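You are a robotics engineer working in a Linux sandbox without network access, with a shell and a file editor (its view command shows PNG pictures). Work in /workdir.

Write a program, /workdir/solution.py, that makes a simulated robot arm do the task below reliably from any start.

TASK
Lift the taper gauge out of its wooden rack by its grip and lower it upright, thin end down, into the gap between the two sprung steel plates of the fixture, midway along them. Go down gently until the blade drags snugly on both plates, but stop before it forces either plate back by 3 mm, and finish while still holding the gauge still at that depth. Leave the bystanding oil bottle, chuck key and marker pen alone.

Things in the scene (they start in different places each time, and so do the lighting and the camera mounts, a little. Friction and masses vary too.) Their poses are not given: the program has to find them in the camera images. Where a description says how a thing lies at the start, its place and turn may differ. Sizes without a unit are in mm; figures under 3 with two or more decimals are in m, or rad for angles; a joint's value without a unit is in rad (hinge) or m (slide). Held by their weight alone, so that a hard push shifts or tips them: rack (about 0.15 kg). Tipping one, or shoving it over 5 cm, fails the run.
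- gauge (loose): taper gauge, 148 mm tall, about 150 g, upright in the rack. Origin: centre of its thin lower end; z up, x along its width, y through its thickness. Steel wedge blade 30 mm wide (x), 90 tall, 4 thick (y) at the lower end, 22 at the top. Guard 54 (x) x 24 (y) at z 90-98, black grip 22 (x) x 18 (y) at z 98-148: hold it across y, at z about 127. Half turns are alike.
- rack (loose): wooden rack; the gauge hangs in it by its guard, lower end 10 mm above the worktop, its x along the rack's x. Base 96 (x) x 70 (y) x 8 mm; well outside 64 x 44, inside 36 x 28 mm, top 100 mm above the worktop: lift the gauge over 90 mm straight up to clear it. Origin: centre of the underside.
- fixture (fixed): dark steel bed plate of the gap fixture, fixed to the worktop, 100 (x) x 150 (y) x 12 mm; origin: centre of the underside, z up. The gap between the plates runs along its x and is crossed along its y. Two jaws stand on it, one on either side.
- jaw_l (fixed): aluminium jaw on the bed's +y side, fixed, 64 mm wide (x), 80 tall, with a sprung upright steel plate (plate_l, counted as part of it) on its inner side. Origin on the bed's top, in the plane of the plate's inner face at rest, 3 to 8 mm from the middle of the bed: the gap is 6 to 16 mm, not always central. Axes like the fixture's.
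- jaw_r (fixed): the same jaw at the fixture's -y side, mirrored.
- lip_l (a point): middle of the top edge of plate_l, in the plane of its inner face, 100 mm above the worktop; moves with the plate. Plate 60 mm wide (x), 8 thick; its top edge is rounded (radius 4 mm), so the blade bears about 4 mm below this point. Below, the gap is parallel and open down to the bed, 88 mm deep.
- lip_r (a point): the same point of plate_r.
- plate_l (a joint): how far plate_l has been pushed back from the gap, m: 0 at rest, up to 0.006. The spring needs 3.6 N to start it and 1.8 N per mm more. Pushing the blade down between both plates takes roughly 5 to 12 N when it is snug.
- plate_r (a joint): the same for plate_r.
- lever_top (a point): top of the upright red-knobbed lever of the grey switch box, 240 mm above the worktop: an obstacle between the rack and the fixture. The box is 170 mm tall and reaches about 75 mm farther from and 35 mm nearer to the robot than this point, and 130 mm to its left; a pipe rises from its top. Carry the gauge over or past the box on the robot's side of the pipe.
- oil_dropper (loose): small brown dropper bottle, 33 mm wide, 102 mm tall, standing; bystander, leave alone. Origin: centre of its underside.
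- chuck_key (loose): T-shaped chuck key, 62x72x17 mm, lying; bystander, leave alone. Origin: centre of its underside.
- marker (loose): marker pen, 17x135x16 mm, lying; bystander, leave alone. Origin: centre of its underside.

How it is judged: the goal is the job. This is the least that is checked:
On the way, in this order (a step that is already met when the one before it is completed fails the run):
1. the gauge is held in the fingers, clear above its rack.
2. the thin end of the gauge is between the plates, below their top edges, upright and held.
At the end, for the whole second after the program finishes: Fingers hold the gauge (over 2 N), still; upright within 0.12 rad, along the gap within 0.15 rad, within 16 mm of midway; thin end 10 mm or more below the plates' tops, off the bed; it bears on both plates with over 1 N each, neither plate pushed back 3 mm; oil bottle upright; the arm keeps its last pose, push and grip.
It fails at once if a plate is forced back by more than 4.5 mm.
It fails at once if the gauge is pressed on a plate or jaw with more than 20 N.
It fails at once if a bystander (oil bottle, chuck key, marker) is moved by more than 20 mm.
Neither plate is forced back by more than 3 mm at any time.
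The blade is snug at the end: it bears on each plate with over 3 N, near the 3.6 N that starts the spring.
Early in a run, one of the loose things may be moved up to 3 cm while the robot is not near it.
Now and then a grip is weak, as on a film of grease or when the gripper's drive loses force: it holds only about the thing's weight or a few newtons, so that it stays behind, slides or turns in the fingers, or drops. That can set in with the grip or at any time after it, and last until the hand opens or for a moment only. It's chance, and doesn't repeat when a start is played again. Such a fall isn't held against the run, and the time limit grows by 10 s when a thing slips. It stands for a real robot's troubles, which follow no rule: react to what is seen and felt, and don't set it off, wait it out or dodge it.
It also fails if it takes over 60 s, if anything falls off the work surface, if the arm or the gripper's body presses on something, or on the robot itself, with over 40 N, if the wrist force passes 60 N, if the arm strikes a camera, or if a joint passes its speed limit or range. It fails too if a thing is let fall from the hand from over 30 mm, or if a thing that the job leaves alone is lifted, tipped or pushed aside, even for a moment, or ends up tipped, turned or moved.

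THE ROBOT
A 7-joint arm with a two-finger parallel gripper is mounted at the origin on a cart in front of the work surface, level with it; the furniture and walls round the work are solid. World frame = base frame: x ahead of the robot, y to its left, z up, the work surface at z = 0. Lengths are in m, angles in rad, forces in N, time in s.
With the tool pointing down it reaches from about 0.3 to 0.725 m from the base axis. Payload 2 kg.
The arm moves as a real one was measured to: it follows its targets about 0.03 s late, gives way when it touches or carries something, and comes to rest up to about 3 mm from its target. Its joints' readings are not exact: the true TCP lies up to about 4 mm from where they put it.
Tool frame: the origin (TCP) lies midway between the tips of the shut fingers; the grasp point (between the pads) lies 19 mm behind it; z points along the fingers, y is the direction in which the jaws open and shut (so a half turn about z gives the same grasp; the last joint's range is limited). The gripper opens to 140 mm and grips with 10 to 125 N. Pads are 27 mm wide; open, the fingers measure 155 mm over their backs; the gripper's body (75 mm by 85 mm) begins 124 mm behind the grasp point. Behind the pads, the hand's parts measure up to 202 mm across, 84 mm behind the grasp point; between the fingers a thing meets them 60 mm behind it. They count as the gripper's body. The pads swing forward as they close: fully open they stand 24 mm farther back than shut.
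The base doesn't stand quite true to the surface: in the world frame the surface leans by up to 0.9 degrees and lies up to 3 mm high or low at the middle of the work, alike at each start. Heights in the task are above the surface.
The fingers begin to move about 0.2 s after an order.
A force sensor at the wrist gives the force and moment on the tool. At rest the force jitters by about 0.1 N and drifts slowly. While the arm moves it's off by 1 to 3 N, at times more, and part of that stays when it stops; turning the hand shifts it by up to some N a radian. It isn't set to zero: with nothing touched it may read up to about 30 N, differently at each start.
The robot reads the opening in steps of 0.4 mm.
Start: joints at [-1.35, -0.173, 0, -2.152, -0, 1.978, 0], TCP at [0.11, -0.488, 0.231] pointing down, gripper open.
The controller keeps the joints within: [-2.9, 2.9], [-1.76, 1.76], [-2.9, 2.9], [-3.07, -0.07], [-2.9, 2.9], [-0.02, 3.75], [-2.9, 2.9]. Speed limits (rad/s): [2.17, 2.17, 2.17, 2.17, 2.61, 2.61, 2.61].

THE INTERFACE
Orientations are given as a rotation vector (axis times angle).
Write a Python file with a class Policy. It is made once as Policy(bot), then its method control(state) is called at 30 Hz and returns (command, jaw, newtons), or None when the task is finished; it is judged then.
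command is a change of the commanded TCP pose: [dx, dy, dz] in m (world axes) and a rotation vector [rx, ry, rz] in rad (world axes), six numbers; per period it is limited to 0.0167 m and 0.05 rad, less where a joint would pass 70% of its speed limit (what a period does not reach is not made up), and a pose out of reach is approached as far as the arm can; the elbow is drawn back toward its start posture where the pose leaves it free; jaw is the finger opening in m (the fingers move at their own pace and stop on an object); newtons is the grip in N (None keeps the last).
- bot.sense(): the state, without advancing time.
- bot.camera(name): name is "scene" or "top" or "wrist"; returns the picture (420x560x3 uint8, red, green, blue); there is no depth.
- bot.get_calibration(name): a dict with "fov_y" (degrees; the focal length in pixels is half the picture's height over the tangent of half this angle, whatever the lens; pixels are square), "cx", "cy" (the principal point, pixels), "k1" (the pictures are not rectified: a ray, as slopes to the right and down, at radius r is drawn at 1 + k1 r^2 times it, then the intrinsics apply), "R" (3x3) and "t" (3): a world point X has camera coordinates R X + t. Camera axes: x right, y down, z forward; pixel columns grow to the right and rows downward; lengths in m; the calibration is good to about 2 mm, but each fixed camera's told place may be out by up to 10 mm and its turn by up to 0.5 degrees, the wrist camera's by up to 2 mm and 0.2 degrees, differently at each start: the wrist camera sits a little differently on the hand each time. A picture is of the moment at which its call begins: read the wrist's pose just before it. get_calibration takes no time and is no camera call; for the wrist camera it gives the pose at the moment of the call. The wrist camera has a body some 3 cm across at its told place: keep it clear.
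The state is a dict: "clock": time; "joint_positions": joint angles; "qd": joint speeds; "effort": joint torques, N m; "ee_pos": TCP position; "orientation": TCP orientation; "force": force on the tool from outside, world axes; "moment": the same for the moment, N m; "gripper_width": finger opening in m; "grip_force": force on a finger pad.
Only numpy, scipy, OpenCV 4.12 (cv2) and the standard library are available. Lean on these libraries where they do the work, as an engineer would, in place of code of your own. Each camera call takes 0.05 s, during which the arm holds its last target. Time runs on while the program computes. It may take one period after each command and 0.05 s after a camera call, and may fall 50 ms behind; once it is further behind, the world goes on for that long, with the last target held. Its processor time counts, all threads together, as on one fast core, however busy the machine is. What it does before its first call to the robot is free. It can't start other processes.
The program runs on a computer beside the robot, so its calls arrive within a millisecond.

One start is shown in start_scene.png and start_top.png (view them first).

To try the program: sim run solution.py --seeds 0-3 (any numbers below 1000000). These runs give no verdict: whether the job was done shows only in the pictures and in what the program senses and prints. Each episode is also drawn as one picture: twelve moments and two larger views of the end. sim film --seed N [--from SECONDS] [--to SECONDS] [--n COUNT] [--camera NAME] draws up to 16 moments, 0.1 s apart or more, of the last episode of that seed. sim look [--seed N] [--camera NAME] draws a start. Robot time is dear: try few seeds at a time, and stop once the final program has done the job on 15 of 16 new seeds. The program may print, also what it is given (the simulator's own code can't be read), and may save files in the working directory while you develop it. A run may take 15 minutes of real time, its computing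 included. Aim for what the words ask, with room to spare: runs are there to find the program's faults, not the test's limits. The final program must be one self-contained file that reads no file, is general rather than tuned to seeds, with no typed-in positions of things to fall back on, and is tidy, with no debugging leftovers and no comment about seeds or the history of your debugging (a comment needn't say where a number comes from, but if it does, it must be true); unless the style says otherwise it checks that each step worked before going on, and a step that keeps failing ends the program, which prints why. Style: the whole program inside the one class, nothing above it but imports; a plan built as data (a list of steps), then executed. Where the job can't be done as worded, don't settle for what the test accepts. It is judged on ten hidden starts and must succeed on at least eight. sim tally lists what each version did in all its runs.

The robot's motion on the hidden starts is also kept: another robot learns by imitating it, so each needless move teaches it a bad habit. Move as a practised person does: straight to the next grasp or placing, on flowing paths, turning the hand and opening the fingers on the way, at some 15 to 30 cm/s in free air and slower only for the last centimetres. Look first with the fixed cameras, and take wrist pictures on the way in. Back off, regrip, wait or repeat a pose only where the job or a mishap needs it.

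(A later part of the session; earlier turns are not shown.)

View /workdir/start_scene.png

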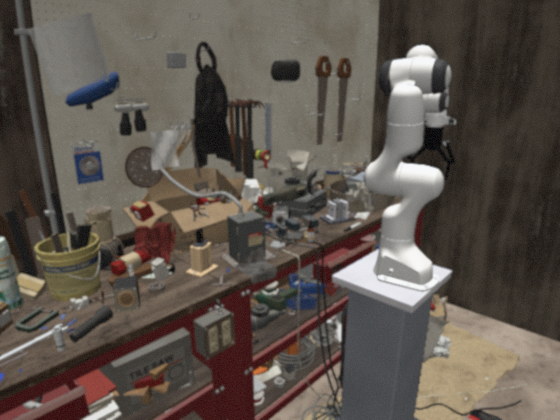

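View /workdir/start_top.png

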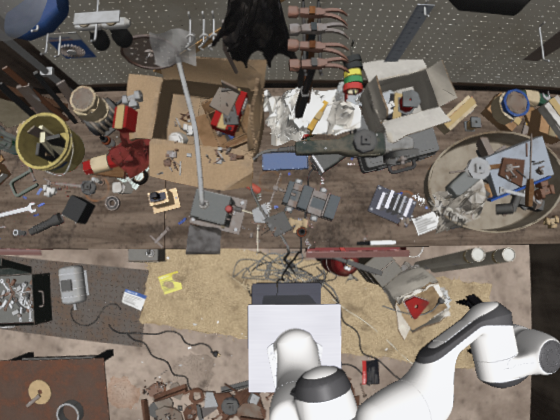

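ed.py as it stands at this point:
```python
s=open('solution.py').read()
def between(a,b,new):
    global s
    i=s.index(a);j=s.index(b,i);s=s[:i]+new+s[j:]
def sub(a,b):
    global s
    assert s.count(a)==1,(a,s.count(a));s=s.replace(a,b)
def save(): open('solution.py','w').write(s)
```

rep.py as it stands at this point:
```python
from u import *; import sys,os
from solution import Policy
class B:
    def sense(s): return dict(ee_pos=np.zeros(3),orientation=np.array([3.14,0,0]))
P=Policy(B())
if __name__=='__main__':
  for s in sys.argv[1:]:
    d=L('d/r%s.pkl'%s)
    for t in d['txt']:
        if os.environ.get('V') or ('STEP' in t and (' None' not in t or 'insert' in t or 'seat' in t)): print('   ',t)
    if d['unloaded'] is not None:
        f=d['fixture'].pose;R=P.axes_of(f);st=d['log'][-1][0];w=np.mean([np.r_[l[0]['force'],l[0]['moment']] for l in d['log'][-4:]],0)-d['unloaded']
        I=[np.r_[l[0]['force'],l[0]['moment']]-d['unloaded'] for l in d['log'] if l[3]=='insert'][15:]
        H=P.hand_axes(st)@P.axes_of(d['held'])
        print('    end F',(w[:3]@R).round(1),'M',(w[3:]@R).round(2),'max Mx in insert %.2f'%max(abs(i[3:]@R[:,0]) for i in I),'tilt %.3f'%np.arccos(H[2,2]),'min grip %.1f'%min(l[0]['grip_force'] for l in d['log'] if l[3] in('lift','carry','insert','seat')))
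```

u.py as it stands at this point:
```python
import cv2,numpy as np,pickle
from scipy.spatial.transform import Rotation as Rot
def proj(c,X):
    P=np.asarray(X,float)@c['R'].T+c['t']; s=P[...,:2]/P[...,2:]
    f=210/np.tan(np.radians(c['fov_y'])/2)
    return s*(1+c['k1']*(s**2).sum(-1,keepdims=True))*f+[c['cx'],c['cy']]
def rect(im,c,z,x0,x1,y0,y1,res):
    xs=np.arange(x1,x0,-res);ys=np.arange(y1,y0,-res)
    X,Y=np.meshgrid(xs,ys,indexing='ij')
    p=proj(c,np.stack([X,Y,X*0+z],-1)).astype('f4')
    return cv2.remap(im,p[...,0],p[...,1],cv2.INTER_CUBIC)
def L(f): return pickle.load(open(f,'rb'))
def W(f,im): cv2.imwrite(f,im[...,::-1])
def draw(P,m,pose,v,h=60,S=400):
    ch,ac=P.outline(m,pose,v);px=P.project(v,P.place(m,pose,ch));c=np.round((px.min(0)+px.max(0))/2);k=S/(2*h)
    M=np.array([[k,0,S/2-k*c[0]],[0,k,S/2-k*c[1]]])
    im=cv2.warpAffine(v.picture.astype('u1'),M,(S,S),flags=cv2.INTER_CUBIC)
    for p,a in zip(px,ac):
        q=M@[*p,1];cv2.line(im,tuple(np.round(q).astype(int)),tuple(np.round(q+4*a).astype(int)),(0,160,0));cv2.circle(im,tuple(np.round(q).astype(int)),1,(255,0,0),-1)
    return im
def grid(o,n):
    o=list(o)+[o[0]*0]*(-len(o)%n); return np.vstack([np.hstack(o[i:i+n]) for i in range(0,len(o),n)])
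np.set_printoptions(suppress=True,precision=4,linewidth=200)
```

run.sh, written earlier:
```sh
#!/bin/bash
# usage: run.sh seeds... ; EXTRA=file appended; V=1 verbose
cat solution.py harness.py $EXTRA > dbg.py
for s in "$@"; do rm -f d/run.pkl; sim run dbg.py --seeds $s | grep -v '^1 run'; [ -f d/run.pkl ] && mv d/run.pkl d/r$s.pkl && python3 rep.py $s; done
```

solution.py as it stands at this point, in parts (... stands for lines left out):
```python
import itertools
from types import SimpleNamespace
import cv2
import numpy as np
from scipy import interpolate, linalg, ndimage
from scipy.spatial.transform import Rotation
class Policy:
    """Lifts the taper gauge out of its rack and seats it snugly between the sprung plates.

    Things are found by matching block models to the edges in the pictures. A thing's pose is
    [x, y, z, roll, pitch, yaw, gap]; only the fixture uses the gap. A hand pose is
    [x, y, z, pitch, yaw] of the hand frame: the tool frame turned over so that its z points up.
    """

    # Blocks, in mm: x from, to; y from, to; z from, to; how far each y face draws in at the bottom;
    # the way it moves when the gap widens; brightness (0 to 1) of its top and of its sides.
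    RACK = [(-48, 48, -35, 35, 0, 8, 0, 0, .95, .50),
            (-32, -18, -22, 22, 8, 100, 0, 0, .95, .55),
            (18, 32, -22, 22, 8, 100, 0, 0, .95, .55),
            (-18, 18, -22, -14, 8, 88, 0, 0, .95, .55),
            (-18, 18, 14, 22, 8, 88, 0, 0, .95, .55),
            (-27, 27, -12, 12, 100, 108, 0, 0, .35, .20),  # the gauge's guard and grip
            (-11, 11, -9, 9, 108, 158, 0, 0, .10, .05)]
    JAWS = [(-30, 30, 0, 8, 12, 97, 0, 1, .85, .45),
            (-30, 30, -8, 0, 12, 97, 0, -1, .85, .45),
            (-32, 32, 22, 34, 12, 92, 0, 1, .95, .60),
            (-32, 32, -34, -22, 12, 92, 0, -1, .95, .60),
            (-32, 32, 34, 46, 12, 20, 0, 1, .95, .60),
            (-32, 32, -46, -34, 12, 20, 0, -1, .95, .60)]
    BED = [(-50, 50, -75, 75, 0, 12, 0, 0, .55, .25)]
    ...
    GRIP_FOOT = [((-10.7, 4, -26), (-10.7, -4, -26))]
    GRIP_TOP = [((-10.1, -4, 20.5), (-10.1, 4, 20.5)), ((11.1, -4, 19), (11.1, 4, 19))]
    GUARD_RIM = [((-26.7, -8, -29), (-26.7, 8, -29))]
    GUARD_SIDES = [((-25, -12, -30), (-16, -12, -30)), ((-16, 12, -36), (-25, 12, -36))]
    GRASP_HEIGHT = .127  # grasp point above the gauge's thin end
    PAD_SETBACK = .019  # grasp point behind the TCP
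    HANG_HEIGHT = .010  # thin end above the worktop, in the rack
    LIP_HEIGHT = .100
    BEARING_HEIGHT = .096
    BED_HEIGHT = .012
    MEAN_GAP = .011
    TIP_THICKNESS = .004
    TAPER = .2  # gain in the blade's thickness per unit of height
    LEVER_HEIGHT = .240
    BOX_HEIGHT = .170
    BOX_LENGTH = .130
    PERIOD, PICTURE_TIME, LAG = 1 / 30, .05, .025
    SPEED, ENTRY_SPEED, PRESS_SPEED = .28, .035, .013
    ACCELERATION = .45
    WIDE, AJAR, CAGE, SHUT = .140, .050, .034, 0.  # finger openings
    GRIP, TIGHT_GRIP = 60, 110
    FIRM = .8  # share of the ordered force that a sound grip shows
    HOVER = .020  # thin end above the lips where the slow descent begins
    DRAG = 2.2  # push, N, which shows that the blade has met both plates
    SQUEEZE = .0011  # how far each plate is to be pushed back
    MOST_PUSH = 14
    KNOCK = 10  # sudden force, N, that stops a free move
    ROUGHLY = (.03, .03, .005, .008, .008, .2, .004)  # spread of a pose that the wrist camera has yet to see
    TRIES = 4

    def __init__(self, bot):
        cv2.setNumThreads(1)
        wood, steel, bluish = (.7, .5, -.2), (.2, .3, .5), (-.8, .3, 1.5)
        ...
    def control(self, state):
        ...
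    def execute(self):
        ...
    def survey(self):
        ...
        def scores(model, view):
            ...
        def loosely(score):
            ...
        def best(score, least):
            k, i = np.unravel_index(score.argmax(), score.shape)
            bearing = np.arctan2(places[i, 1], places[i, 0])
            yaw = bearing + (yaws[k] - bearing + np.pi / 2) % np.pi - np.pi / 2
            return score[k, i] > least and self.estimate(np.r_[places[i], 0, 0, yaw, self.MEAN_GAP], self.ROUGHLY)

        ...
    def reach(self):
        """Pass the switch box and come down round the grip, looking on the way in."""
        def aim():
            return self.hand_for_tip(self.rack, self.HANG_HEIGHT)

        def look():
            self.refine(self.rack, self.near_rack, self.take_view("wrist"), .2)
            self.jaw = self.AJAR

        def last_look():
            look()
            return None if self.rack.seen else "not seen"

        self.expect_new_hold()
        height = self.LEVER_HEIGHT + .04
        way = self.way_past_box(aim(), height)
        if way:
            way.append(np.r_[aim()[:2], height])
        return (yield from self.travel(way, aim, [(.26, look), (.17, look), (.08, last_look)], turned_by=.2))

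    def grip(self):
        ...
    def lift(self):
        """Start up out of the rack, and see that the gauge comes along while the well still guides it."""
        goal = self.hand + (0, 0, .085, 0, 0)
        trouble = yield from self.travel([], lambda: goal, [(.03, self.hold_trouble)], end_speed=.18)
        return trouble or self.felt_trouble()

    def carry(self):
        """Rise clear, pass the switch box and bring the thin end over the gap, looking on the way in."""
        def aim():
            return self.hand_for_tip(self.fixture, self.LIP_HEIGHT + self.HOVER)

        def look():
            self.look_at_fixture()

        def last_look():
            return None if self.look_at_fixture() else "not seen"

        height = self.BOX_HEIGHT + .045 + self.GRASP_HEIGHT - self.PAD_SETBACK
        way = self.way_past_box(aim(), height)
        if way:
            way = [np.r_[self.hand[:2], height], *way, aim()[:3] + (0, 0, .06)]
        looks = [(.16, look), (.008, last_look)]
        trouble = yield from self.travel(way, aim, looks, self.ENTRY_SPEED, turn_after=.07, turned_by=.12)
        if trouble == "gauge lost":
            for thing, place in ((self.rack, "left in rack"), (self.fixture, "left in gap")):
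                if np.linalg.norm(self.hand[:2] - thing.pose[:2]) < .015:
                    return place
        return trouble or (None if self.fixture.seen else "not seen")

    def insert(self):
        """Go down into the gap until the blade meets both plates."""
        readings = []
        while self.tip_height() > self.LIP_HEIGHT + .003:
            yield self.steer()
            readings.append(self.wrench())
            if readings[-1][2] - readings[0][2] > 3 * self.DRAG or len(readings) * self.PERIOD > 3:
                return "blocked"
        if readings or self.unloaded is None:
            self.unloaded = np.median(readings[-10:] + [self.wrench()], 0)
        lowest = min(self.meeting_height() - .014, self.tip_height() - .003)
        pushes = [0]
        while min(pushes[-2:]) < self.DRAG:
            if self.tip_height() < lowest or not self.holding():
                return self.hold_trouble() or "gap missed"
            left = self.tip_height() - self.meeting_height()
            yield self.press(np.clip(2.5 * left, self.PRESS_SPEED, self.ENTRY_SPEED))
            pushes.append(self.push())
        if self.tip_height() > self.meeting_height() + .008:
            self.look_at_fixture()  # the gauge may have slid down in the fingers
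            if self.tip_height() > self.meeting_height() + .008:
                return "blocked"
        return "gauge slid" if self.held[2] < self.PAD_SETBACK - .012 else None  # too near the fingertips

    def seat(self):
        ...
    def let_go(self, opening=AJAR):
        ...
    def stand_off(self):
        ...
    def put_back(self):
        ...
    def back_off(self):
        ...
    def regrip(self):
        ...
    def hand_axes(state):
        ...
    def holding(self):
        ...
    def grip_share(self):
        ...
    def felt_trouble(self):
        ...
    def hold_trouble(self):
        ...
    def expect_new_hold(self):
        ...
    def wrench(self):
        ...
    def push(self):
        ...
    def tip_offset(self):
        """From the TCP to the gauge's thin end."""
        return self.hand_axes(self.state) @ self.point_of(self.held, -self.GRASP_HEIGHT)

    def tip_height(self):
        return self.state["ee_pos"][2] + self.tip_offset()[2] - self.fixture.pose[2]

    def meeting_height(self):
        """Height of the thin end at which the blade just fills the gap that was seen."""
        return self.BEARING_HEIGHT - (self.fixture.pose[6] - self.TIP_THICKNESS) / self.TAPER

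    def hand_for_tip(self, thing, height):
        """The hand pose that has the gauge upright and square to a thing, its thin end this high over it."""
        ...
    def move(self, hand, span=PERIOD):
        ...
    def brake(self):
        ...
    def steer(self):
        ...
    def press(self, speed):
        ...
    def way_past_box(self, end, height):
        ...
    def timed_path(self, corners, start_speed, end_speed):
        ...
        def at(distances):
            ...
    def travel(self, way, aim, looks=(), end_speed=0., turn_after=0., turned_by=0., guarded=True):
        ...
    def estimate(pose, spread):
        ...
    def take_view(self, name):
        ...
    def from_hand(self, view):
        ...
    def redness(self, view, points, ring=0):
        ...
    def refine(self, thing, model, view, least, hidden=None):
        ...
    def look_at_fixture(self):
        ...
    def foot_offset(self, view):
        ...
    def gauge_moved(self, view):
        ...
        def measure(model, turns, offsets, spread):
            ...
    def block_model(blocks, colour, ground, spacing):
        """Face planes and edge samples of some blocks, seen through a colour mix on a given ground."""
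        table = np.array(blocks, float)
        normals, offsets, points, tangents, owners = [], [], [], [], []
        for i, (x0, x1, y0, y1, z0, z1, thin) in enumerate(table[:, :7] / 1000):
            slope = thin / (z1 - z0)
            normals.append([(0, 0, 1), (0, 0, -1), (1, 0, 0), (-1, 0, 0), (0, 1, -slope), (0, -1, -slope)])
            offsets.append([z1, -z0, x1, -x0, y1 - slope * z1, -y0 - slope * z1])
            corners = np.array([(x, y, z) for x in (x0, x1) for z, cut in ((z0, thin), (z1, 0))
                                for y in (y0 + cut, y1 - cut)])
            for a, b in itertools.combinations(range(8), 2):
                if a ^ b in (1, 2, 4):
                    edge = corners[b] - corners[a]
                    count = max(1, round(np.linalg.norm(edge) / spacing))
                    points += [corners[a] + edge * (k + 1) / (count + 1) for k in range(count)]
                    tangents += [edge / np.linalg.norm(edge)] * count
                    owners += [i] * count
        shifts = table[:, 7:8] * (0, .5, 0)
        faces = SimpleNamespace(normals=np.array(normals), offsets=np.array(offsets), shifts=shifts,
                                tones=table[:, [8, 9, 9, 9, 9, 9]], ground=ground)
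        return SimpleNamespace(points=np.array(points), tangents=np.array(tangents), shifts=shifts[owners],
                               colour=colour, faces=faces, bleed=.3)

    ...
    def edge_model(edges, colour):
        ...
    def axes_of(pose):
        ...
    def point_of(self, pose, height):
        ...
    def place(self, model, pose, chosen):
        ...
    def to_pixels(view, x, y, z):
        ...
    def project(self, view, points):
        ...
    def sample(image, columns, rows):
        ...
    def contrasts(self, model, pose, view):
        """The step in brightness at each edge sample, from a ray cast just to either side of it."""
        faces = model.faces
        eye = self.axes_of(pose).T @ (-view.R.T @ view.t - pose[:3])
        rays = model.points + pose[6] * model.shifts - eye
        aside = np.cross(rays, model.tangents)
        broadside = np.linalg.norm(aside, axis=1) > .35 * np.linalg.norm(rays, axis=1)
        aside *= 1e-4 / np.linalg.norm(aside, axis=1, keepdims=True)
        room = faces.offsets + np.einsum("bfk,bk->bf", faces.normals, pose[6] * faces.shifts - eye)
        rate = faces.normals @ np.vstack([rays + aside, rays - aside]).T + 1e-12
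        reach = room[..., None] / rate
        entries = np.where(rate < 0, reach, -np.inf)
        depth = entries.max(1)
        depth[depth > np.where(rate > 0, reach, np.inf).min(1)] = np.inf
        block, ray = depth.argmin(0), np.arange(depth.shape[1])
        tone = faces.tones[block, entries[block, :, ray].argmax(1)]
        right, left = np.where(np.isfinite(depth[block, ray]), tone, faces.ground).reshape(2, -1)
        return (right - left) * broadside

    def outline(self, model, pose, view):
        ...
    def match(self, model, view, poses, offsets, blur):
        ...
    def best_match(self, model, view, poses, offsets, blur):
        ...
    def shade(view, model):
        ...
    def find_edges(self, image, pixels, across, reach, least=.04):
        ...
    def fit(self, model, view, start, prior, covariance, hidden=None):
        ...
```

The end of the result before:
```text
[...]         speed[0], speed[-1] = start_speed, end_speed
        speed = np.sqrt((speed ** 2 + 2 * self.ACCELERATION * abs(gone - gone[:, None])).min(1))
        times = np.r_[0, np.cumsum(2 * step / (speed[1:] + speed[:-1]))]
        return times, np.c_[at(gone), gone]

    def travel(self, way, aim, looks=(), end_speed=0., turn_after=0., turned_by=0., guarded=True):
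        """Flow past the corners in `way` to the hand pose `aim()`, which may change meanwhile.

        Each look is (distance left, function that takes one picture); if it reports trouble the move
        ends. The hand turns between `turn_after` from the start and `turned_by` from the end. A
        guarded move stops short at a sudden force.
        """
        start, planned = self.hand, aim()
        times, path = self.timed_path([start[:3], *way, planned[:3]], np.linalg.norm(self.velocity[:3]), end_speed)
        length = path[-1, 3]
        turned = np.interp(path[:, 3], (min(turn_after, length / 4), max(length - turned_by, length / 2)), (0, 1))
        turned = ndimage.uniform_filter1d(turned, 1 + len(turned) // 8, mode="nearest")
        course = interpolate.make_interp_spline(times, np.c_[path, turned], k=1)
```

```bash
cd /workdir; python3 - <<'E'
import re,ed
from ed import *
ed.s,n=re.subn(r"\(((?:-?\d+, ){6})0, (-?\d, \.\d+, \.\d+)\)",r"(\1\2)",ed.s);print(n)
between("    # Blocks, in mm","    RACK =","""    # Blocks, in mm: x from, to; y from, to; z from, to; the way it moves along y when the gap
    # widens; brightness (0 to 1) of its top and of its sides.
""")
between("        normals, offsets, points","            for a, b in",'''        bounds = table[:, :6] / 1000
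        points, tangents, owners = [], [], []
        for i, block in enumerate(bounds):
            corners = np.array(list(itertools.product(*block.reshape(3, 2))))
''')
sub("if a ^ b in (1, 2, 4):","if a ^ b in (1, 2, 4):  # corners that differ along one axis only")
between("        shifts = table","        return SimpleNamespace(points=np.array(points)",'''        shifts = table[:, 6:7] * (0, .5, 0)
        faces = SimpleNamespace(normals=np.kron(np.eye(3), [[-1], [1]]), offsets=bounds * np.tile((-1, 1), 3),
                                shifts=shifts, tones=table[:, [8, 8, 8, 8, 8, 7]], ground=ground)
''')
sub('np.einsum("bfk,bk->bf", faces.normals, pose[6] * faces.shifts - eye)',"(pose[6] * faces.shifts - eye) @ faces.normals.T")
sub('''        if self.tip_height() > self.meeting_height() + .008:
            self.look''','''        if self.tip_height() > highest:
            self.look''')
sub("self.tip_height() > self.meeting_height() + .008","self.tip_height() > highest")
sub("        lowest = min(","        highest = min(self.meeting_height() + .012, self.BEARING_HEIGHT - .002)\n        lowest = min(")
sub("        if way:\n            way.append","        if self.far_from(self.rack):\n            way.append")
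sub("        if way:\n            way = [np.r_[self.hand","        if self.far_from(self.fixture):\n            way = [np.r_[self.hand")
sub("if np.linalg.norm(self.hand[:2] - thing.pose[:2]) < .015:","if not self.far_from(thing):")
sub("    def meeting_height","    def far_from(self, thing):\n        return np.linalg.norm(self.hand[:2] - thing.pose[:2]) > .02\n\n    def meeting_height")
sub('return trouble or (None if self.fixture.seen else "not seen")',"return trouble")
sub("[(.03, self.hold_trouble)]","[(.025, self.hold_trouble)]")
sub("    MOST_PUSH = 14\n","    MOST_PUSH = 14  # N\n")
save()
E
cat > t6.py <<'E'
from rep import *
import glob
src=open('solution.py').read().replace("            bearing = np.arc","            print('%.2f/%.2f'%(score.max(),score[:,np.linalg.norm(places-places[i],axis=1)>.03].max()),end=' ')\n            bearing = np.arc");g={};exec(src,g)
for f in sorted(glob.glob('d/r*.pkl')):
    d=L(f);p=g['Policy'](B());V={v.name:v for v in d['views'][:2]}
    for v in V.values(): v.picture=np.float32(v.picture)
    p.take_view=V.get;print(f,end=' ');list(p.survey());print(((p.rack.pose-d['rack'].pose)[[0,1]]*1e3).round(),((p.fixture.pose-d['fixture'].pose)[[0,1]]*1e3).round(),p.lever[:2])
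E
python3 t6.py && ./run.sh 47 37 | grep -v drawn; V=1 python3 rep.py 47 | head -4
```

```text
14
d/r0.pkl 0.87/0.65 0.49/0.19 [ 8. -3.] [2. 3.] [0.462 0.2  ]
d/r1.pkl 1.00/0.66 0.45/0.20 [-12.   9.] [-6. 18.] [0.45  0.212]
d/r10.pkl 0.79/0.57 0.46/0.21 [-0.  2.] [0. 8.] [0.454 0.204]
d/r11.pkl 0.69/0.60 0.43/0.18 [-16.  -4.] [-11.  -1.] [0.442 0.2  ]
d/r12.pkl 0.81/0.66 0.47/0.20 [-0.  5.] [-1. 11.] [0.458 0.208]
d/r13.pkl 0.93/0.65 0.48/0.19 [15. 10.] [13.  7.] [0.47  0.208]
d/r14.pkl 0.83/0.60 0.45/0.20 [-6.  6.] [-0. 10.] [0.454 0.212]
d/r15.pkl 0.77/0.59 0.44/0.21 [-5.  3.] [0. 0.] [0.458 0.204]
d/r18.pkl 0.80/0.59 0.40/0.19 [2. 3.] [-2. 14.] [0.458 0.208]
d/r2.pkl 0.96/0.71 0.43/0.24 [5. 0.] [8. 2.] [0.462 0.204]
d/r20.pkl 0.79/0.63 0.36/0.16 [ -1. -10.] [  3. -10.] [0.454 0.192]
d/r23.pkl 0.94/0.63 0.35/0.18 [ 3. -9.] [-1. -7.] [0.458 0.196]
d/r24.pkl 0.92/0.68 0.52/0.20 [-8. 11.] [-4. 16.] [0.45  0.212]
d/r3.pkl 0.82/0.62 0.47/0.18 [-2. -9.] [ 1. -8.] [0.458 0.192]
d/r31.pkl 0.68/0.52 0.54/0.22 [12.  4.] [9. 3.] [0.466 0.204]
d/r33.pkl 0.78/0.60 0.52/0.19 [-3. -2.] [ 0. -0.] [0.454 0.2  ]
d/r4.pkl 1.03/0.68 0.45/0.25 [-5.  2.] [-7.  6.] [0.45  0.204]
d/r5.pkl 0.85/0.62 0.49/0.19 [ 3. -2.] [-2.  2.] [0.458 0.2  ]
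d/r6.pkl 0.84/0.62 0.41/0.17 [-5. -5.] [ 0. -3.] [0.454 0.2  ]
d/r7.pkl 0.72/0.60 0.53/0.20 [-4. -0.] [5. 0.] [0.454 0.2  ]
d/r8.pkl 0.73/0.52 0.55/0.17 [ 2. -9.] [-1. -7.] [0.454 0.196]
d/r9.pkl 0.86/0.62 0.53/0.19 [10.  4.] [8. 2.] [0.466 0.204]
seed 47: ran (16.64 s, 0.64 s of it while the program computed)
  peaks (forces smoothed over 0.04 s; joint_speed as a share of its limit): {'wrist_N': 5.36, 'joint_speed': 0.61}
  printed:
    Snug in a 8.5 mm gap, 12 mm past meeting both plates: push 6.1 N, sideways 0.3 N, grip 59 N.
    14.04 STEP insert None tip 67.1 expected 73.4 gap 8.5 push 2.5 w 0.016758 g 58.5
    15.14 STEP seat None tip 57.5 expected 73.4 gap 8.5 push 6.3 w 0.016758 g 59.0
    end F [0.2 0.2 6.2] M [ 0.05  0.12 -0.04] max Mx in insert 0.08 tilt 0.003 min grip 58.3
seed 37: ran (19.41 s, 0.61 s of it while the program computed)
  peaks (forces smoothed over 0.04 s; joint_speed as a share of its limit): {'wrist_N': 7.9, 'joint_speed': 0.62}
  printed:
    Step 'lift': weak grip; going on with 'put back'.
    Snug in a 10.1 mm gap, 12 mm past meeting both plates: push 8.6 N, sideways 0.6 N, grip 60 N.
    7.12 STEP lift weak grip  w 0.017556 g 19.5
    16.57 STEP insert None tip 64.4 expected 65.6 gap 10.1 push 3.2 w 0.016758 g 59.3
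    17.91 STEP seat None tip 52.6 expected 65.6 gap 10.1 push 8.9 w 0.016758 g 59.9
    end F [-0.1  0.6  8.7] M [0.09 0.15 0.03] max Mx in insert 0.10 tilt 0.004 min grip 19.5
    0.78 STEP survey None (array([0.526 , 0.468 , 2.0944]), array([ 0.518 , -0.3   , -0.5236]), array([0.466, 0.212, 0.23 ])) w 0.140049 g 0.0
    4.47   fit near_rack 2 [ 0.5176  0.4581 -0.0038  0.0019  0.0054  2.2529  0.011 ] 0.21
    4.92   fit near_rack 3 [ 0.5178  0.4568 -0.0065 -0.0028  0.0054  2.2255  0.011 ] 0.46
    5.41   fit near_rack 4 [ 0.5167  0.4552 -0.0067 -0.0019  0.0041  2.2156  0.011 ] 0.59
```

```bash
cd /workdir; cat > i6.py <<'E'
Logged=Policy
class Policy(Logged):
    def survey(s):
        r=yield from Base.survey(s)
        s.rack.pose[:2]+=(.021,.021);s.rack.pose[5]=-np.pi/4
        return r
E
V=1 EXTRA=i6.py ./run.sh 47 | grep -v drawn
```

```text
seed 47: ran (16.86 s, 0.76 s of it while the program computed)
  peaks (forces smoothed over 0.04 s; joint_speed as a share of its limit): {'wrist_N': 5.62, 'joint_speed': 0.61}
  printed:
    Snug in a 8.7 mm gap, 12 mm past meeting both plates: push 6.8 N, sideways 1.0 N, grip 59 N.
    0.89 STEP survey None (array([ 0.547 ,  0.489 , -0.7854]), array([ 0.518 , -0.3   , -0.5236]), array([0.466, 0.212, 0.23 ])) w 0.140049 g 0.0
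    4.69   fit near_rack 2 [ 0.5168  0.4568 -0.0043  0.0022 -0.0037 -0.9215  0.011 ] 0.47
    5.14   fit near_rack 3 [ 0.5173  0.4568 -0.0051  0.0118 -0.0052 -0.9236  0.011 ] 0.46
    5.62   fit near_rack 4 [ 0.5164  0.4556 -0.0072  0.0105 -0.0036 -0.9315  0.011 ] 0.65
    6.44 STEP reach None  w 0.049875 g 0.0
    6.84 STEP grip None  w 0.016758 g 58.3
    7.41   fit cross_edges 5 [-0.0009  0.      0.019  -0.      0.      0.      0.    ] 0.72
    7.41   fit cross_edges 5 [-0.0014  0.      0.0207 -0.      0.      0.      0.    ] 0.78
    7.41   fit side_edges 5 [-0.0009 -0.0015  0.019  -0.      0.      0.      0.    ] 0.94
    7.53 STEP lift None  w 0.016758 g 58.3
    10.69   fit near_fixture 6 [ 0.5102 -0.3122 -0.0039  0.0051 -0.0008 -0.4108  0.0085] 0.28
    11.74   fit near_fixture 7 [ 0.5046 -0.3054 -0.004   0.0105  0.0004 -0.4006  0.0087] 0.43
    11.89 STEP carry None  w 0.016758 g 58.4
    14.32 STEP insert None tip 65.8 expected 72.4 gap 8.7 push 3.4 w 0.016758 g 58.7
    15.36 STEP seat None tip 56.6 expected 72.4 gap 8.7 push 7.3 w 0.016758 g 59.1
    end F [-0.6  0.8  6.9] M [ 0.03  0.2  -0.03] max Mx in insert 0.10 tilt 0.003 min grip 58.3
```

```bash
cd /workdir; sim run solution.py --seeds 1000-1007
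```

```text
seed 1000: ran (17.13 s, 0.78 s of it while the program computed)
  peaks (forces smoothed over 0.04 s; joint_speed as a share of its limit): {'wrist_N': 6.3, 'joint_speed': 0.41}
  printed:
    Snug in a 14.0 mm gap, 12 mm past meeting both plates: push 6.5 N, sideways 0.1 N, grip 60 N.
seed 1001: ran (16.44 s, 0.72 s of it while the program computed)
  peaks (forces smoothed over 0.04 s; joint_speed as a share of its limit): {'wrist_N': 5.71, 'joint_speed': 0.6}
  printed:
    Snug in a 7.9 mm gap, 12 mm past meeting both plates: push 6.8 N, sideways 0.2 N, grip 59 N.
seed 1002: ran (16.84 s, 0.76 s of it while the program computed)
  peaks (forces smoothed over 0.04 s; joint_speed as a share of its limit): {'wrist_N': 8.17, 'joint_speed': 0.59}
  printed:
    Snug in a 11.3 mm gap, 12 mm past meeting both plates: push 9.0 N, sideways 0.3 N, grip 60 N.
seed 1003: ran (16.89 s, 0.78 s of it while the program computed)
  peaks (forces smoothed over 0.04 s; joint_speed as a share of its limit): {'wrist_N': 6.13, 'joint_speed': 0.62}
  printed:
    Snug in a 10.8 mm gap, 12 mm past meeting both plates: push 7.5 N, sideways -0.1 N, grip 59 N.
seed 1004: ran (17.38 s, 0.73 s of it while the program computed)
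  peaks (forces smoothed over 0.04 s; joint_speed as a share of its limit): {'wrist_N': 7.45, 'joint_speed': 0.6}
  printed:
    Snug in a 14.8 mm gap, 12 mm past meeting both plates: push 8.4 N, sideways -0.1 N, grip 60 N.
seed 1005: ran (16.72 s, 0.73 s of it while the program computed)
  peaks (forces smoothed over 0.04 s; joint_speed as a share of its limit): {'wrist_N': 6.43, 'joint_speed': 0.57}
  printed:
    Snug in a 9.3 mm gap, 12 mm past meeting both plates: push 8.5 N, sideways -0.4 N, grip 60 N.
seed 1006: ran (22.14 s, 0.66 s of it while the program computed)
  peaks (forces smoothed over 0.04 s; joint_speed as a share of its limit): {'wrist_N': 7.92, 'joint_speed': 0.62}
  printed:
    Step 'lift': weak grip; going on with 'put back'.
    Step 'lift': weak grip; going on with 'put back'.
    Snug in a 12.8 mm gap, 12 mm past meeting both plates: push 9.1 N, sideways 0.0 N, grip 59 N.
seed 1007: ran (16.32 s, 0.73 s of it while the program computed)
  peaks (forces smoothed over 0.04 s; joint_speed as a share of its limit): {'wrist_N': 4.68, 'joint_speed': 0.62}
  printed:
    Snug in a 6.8 mm gap, 12 mm past meeting both plates: push 5.6 N, sideways 0.4 N, grip 33 N.
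seed 1000 drawn, picture: /workdir/pics/film_56_1000.png
seed 1001 drawn, picture: /workdir/pics/film_56_1001.png
seed 1002 drawn, picture: /workdir/pics/film_56_1002.png
seed 1003 drawn, picture: /workdir/pics/film_56_1003.png
seed 1004 drawn, picture: /workdir/pics/film_56_1004.png
seed 1005 drawn, picture: /workdir/pics/film_56_1005.png
seed 1006 drawn, picture: /workdir/pics/film_56_1006.png
seed 1007 drawn, picture: /workdir/pics/film_56_1007.png
8 run
```

```bash
cd /workdir; sim run solution.py --seeds 1008-1015 | grep -v drawn; python3 - <<'E'
from u import *
import glob
o=[];t=[]
for s in range(1000,1016):
    im=cv2.imread(glob.glob('pics/film_*_%d.png'%s)[0])[...,::-1]
    a=cv2.resize(im[835:975,205:375],None,fx=2.3,fy=2.3,interpolation=cv2.INTER_CUBIC);cv2.putText(a,str(s),(3,18),0,.6,(255,0,0),2);o.append(a);t.append(im[830:970,690:1090])
W('d/a.png',grid(o,4));W('d/b.png',grid(t,4))
E
sim tally | tail -30
```

View /workdir/d/a.png

View /workdir/d/b.png

```text
seed 1008: ran (16.87 s, 0.72 s of it while the program computed)
  peaks (forces smoothed over 0.04 s; joint_speed as a share of its limit): {'wrist_N': 5.0, 'joint_speed': 0.45}
  printed:
    Snug in a 10.7 mm gap, 12 mm past meeting both plates: push 6.7 N, sideways 0.1 N, grip 60 N.
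seed 1009: ran (16.6 s, 0.68 s of it while the program computed)
  peaks (forces smoothed over 0.04 s; joint_speed as a share of its limit): {'wrist_N': 4.94, 'joint_speed': 0.62}
  printed:
    Snug in a 8.0 mm gap, 12 mm past meeting both plates: push 6.6 N, sideways 0.5 N, grip 42 N.
seed 1010: ran (17.04 s, 0.76 s of it while the program computed)
  peaks (forces smoothed over 0.04 s; joint_speed as a share of its limit): {'wrist_N': 7.34, 'joint_speed': 0.6}
  printed:
    Snug in a 13.9 mm gap, 12 mm past meeting both plates: push 8.7 N, sideways -0.5 N, grip 59 N.
seed 1011: ran (17.09 s, 0.68 s of it while the program computed)
  peaks (forces smoothed over 0.04 s; joint_speed as a share of its limit): {'wrist_N': 6.02, 'joint_speed': 0.6}
  printed:
    Snug in a 10.8 mm gap, 12 mm past meeting both plates: push 7.3 N, sideways 0.4 N, grip 53 N.
seed 1012: ran (17.38 s, 0.67 s of it while the program computed)
  peaks (forces smoothed over 0.04 s; joint_speed as a share of its limit): {'wrist_N': 7.93, 'joint_speed': 0.55}
  printed:
    Snug in a 12.7 mm gap, 12 mm past meeting both plates: push 9.1 N, sideways -0.5 N, grip 60 N.
seed 1013: ran (16.56 s, 0.68 s of it while the program computed)
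  peaks (forces smoothed over 0.04 s; joint_speed as a share of its limit): {'wrist_N': 5.61, 'joint_speed': 0.59}
  printed:
    Snug in a 8.7 mm gap, 12 mm past meeting both plates: push 6.4 N, sideways -0.1 N, grip 60 N.
seed 1014: ran (16.62 s, 0.77 s of it while the program computed)
  peaks (forces smoothed over 0.04 s; joint_speed as a share of its limit): {'wrist_N': 7.48, 'joint_speed': 0.56}
  printed:
    Snug in a 12.1 mm gap, 12 mm past meeting both plates: push 8.6 N, sideways 0.4 N, grip 60 N.
seed 1015: ran (16.68 s, 0.77 s of it while the program computed)
  peaks (forces smoothed over 0.04 s; joint_speed as a share of its limit): {'wrist_N': 7.19, 'joint_speed': 0.58}
  printed:
    Snug in a 8.1 mm gap, 12 mm past meeting both plates: push 8.8 N, sideways -0.5 N, grip 59 N.
8 run
versions 1-8: 29 runs
version 9, dbg.py: 8 runs, on seeds 9-10,12-14,18,20,23; peak wrist force 8 N, highest fall 0 mm, largest shift of a thing to be left alone 0 mm
version 10, dbg.py: 1 runs, on seeds 24; peak wrist force 12 N, highest fall 1 mm, largest shift of a thing to be left alone 0 mm
version 11, dbg.py: 1 runs, on seeds 33; peak wrist force 9 N, highest fall 2 mm, largest shift of a thing to be left alone 0 mm
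version 12, dbg.py: 1 runs, on seeds 14; peak wrist force 9 N, highest fall 25 mm, largest shift of a thing to be left alone 0 mm
version 13, dbg.py: 1 runs, on seeds 24; peak wrist force 6 N, highest fall 1 mm, largest shift of a thing to be left alone 0 mm
version 14, dbg.py: 1 runs, on seeds 33; peak wrist force 6 N, highest fall 1 mm, largest shift of a thing to be left alone 0 mm
version 15, dbg.py: 1 runs, on seeds 14; peak wrist force 7 N, highest fall 5 mm, largest shift of a thing to be left alone 0 mm
version 16, dbg.py: 1 runs, on seeds 15; peak wrist force 3 N, highest fall 755 mm, largest shift of a thing to be left alone 927 mm
version 17, dbg.py: 1 runs, on seeds 18; peak wrist force 8 N, highest fall 0 mm, largest shift of a thing to be left alone 0 mm
version 18, dbg.py: 2 runs, on seeds 37,47; peak wrist force 8 N, highest fall 0 mm, largest shift of a thing to be left alone 0 mm
version 19, dbg.py: 1 runs, on seeds 47; peak wrist force 6 N, highest fall 0 mm, largest shift of a thing to be left alone 0 mm
version 20, solution.py as it stands: 16 runs, on seeds 1000-1015; peak wrist force 8 N, highest fall 0 mm, largest shift of a thing to be left alone 0 mm
```

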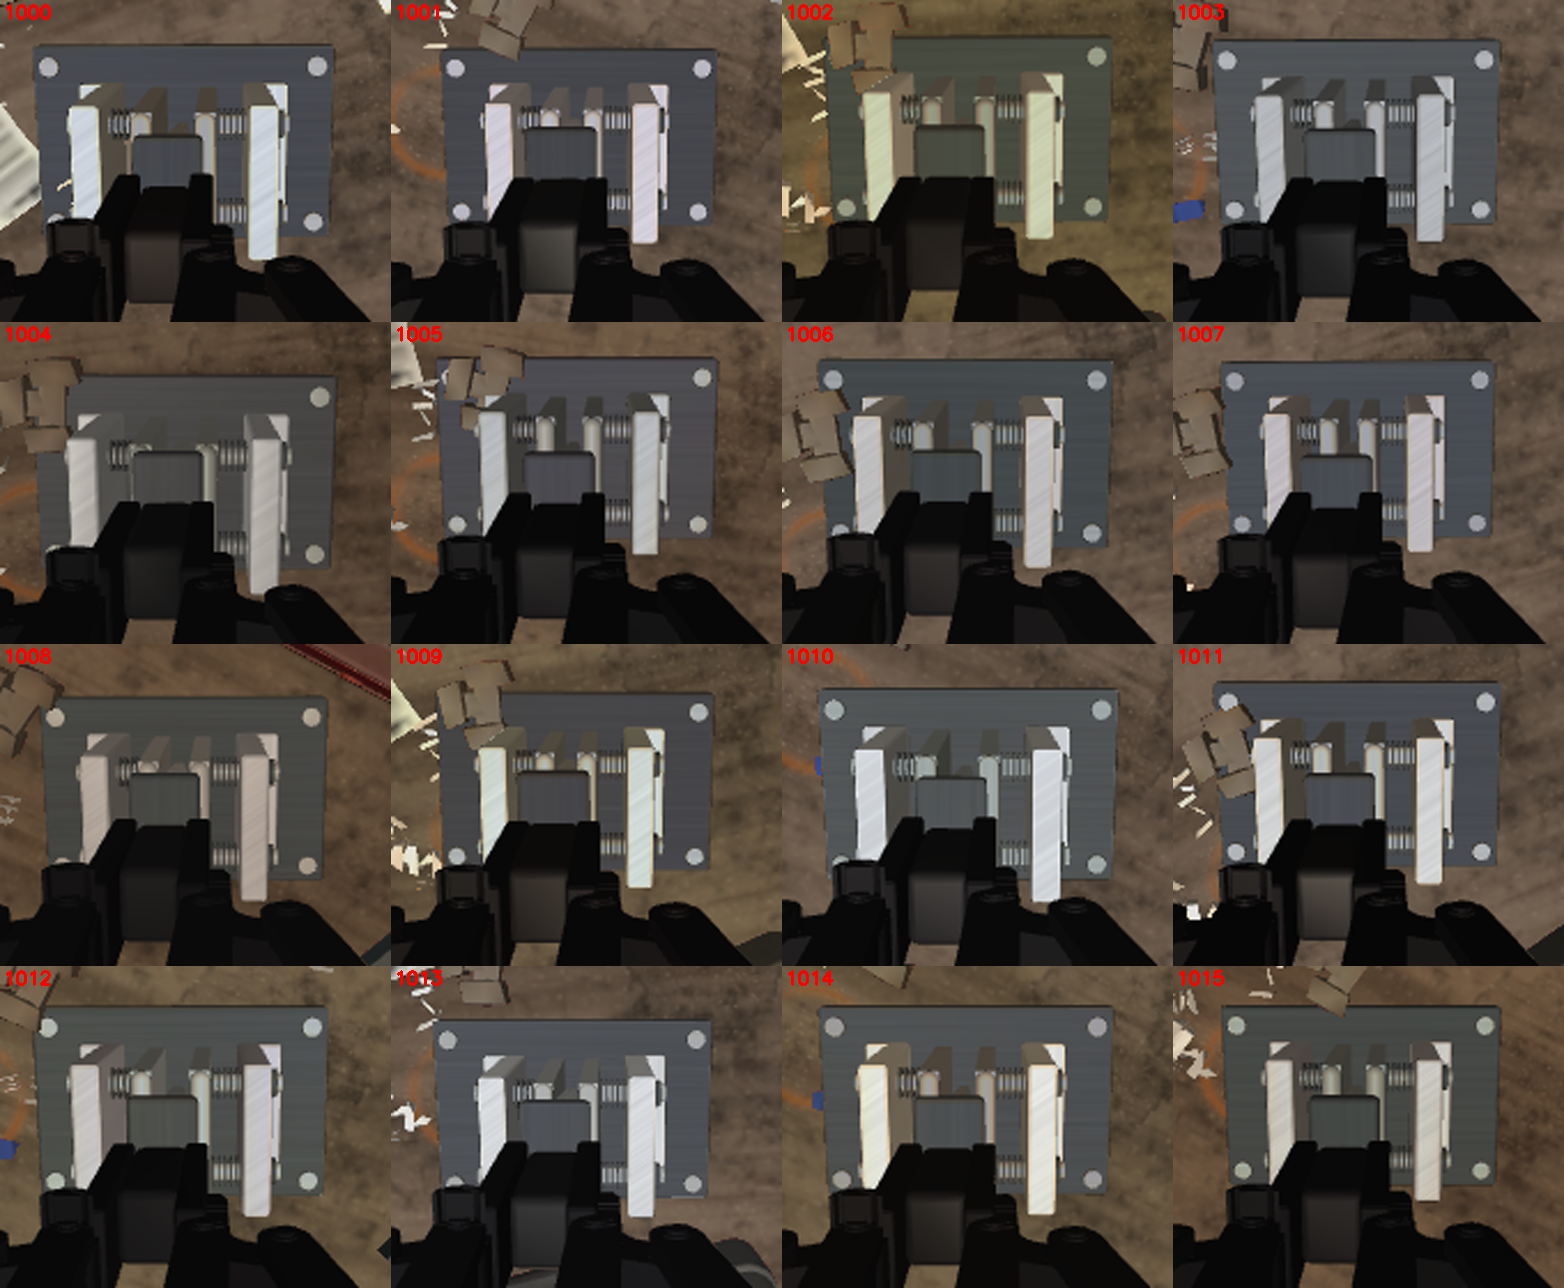

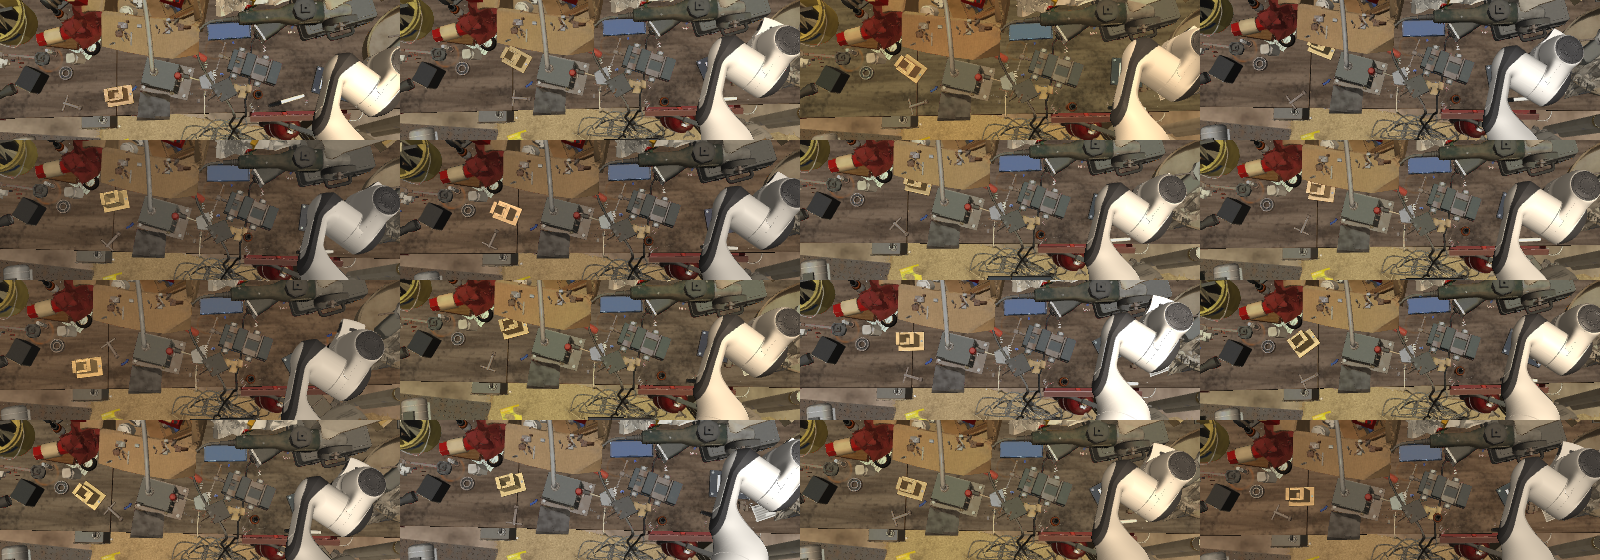

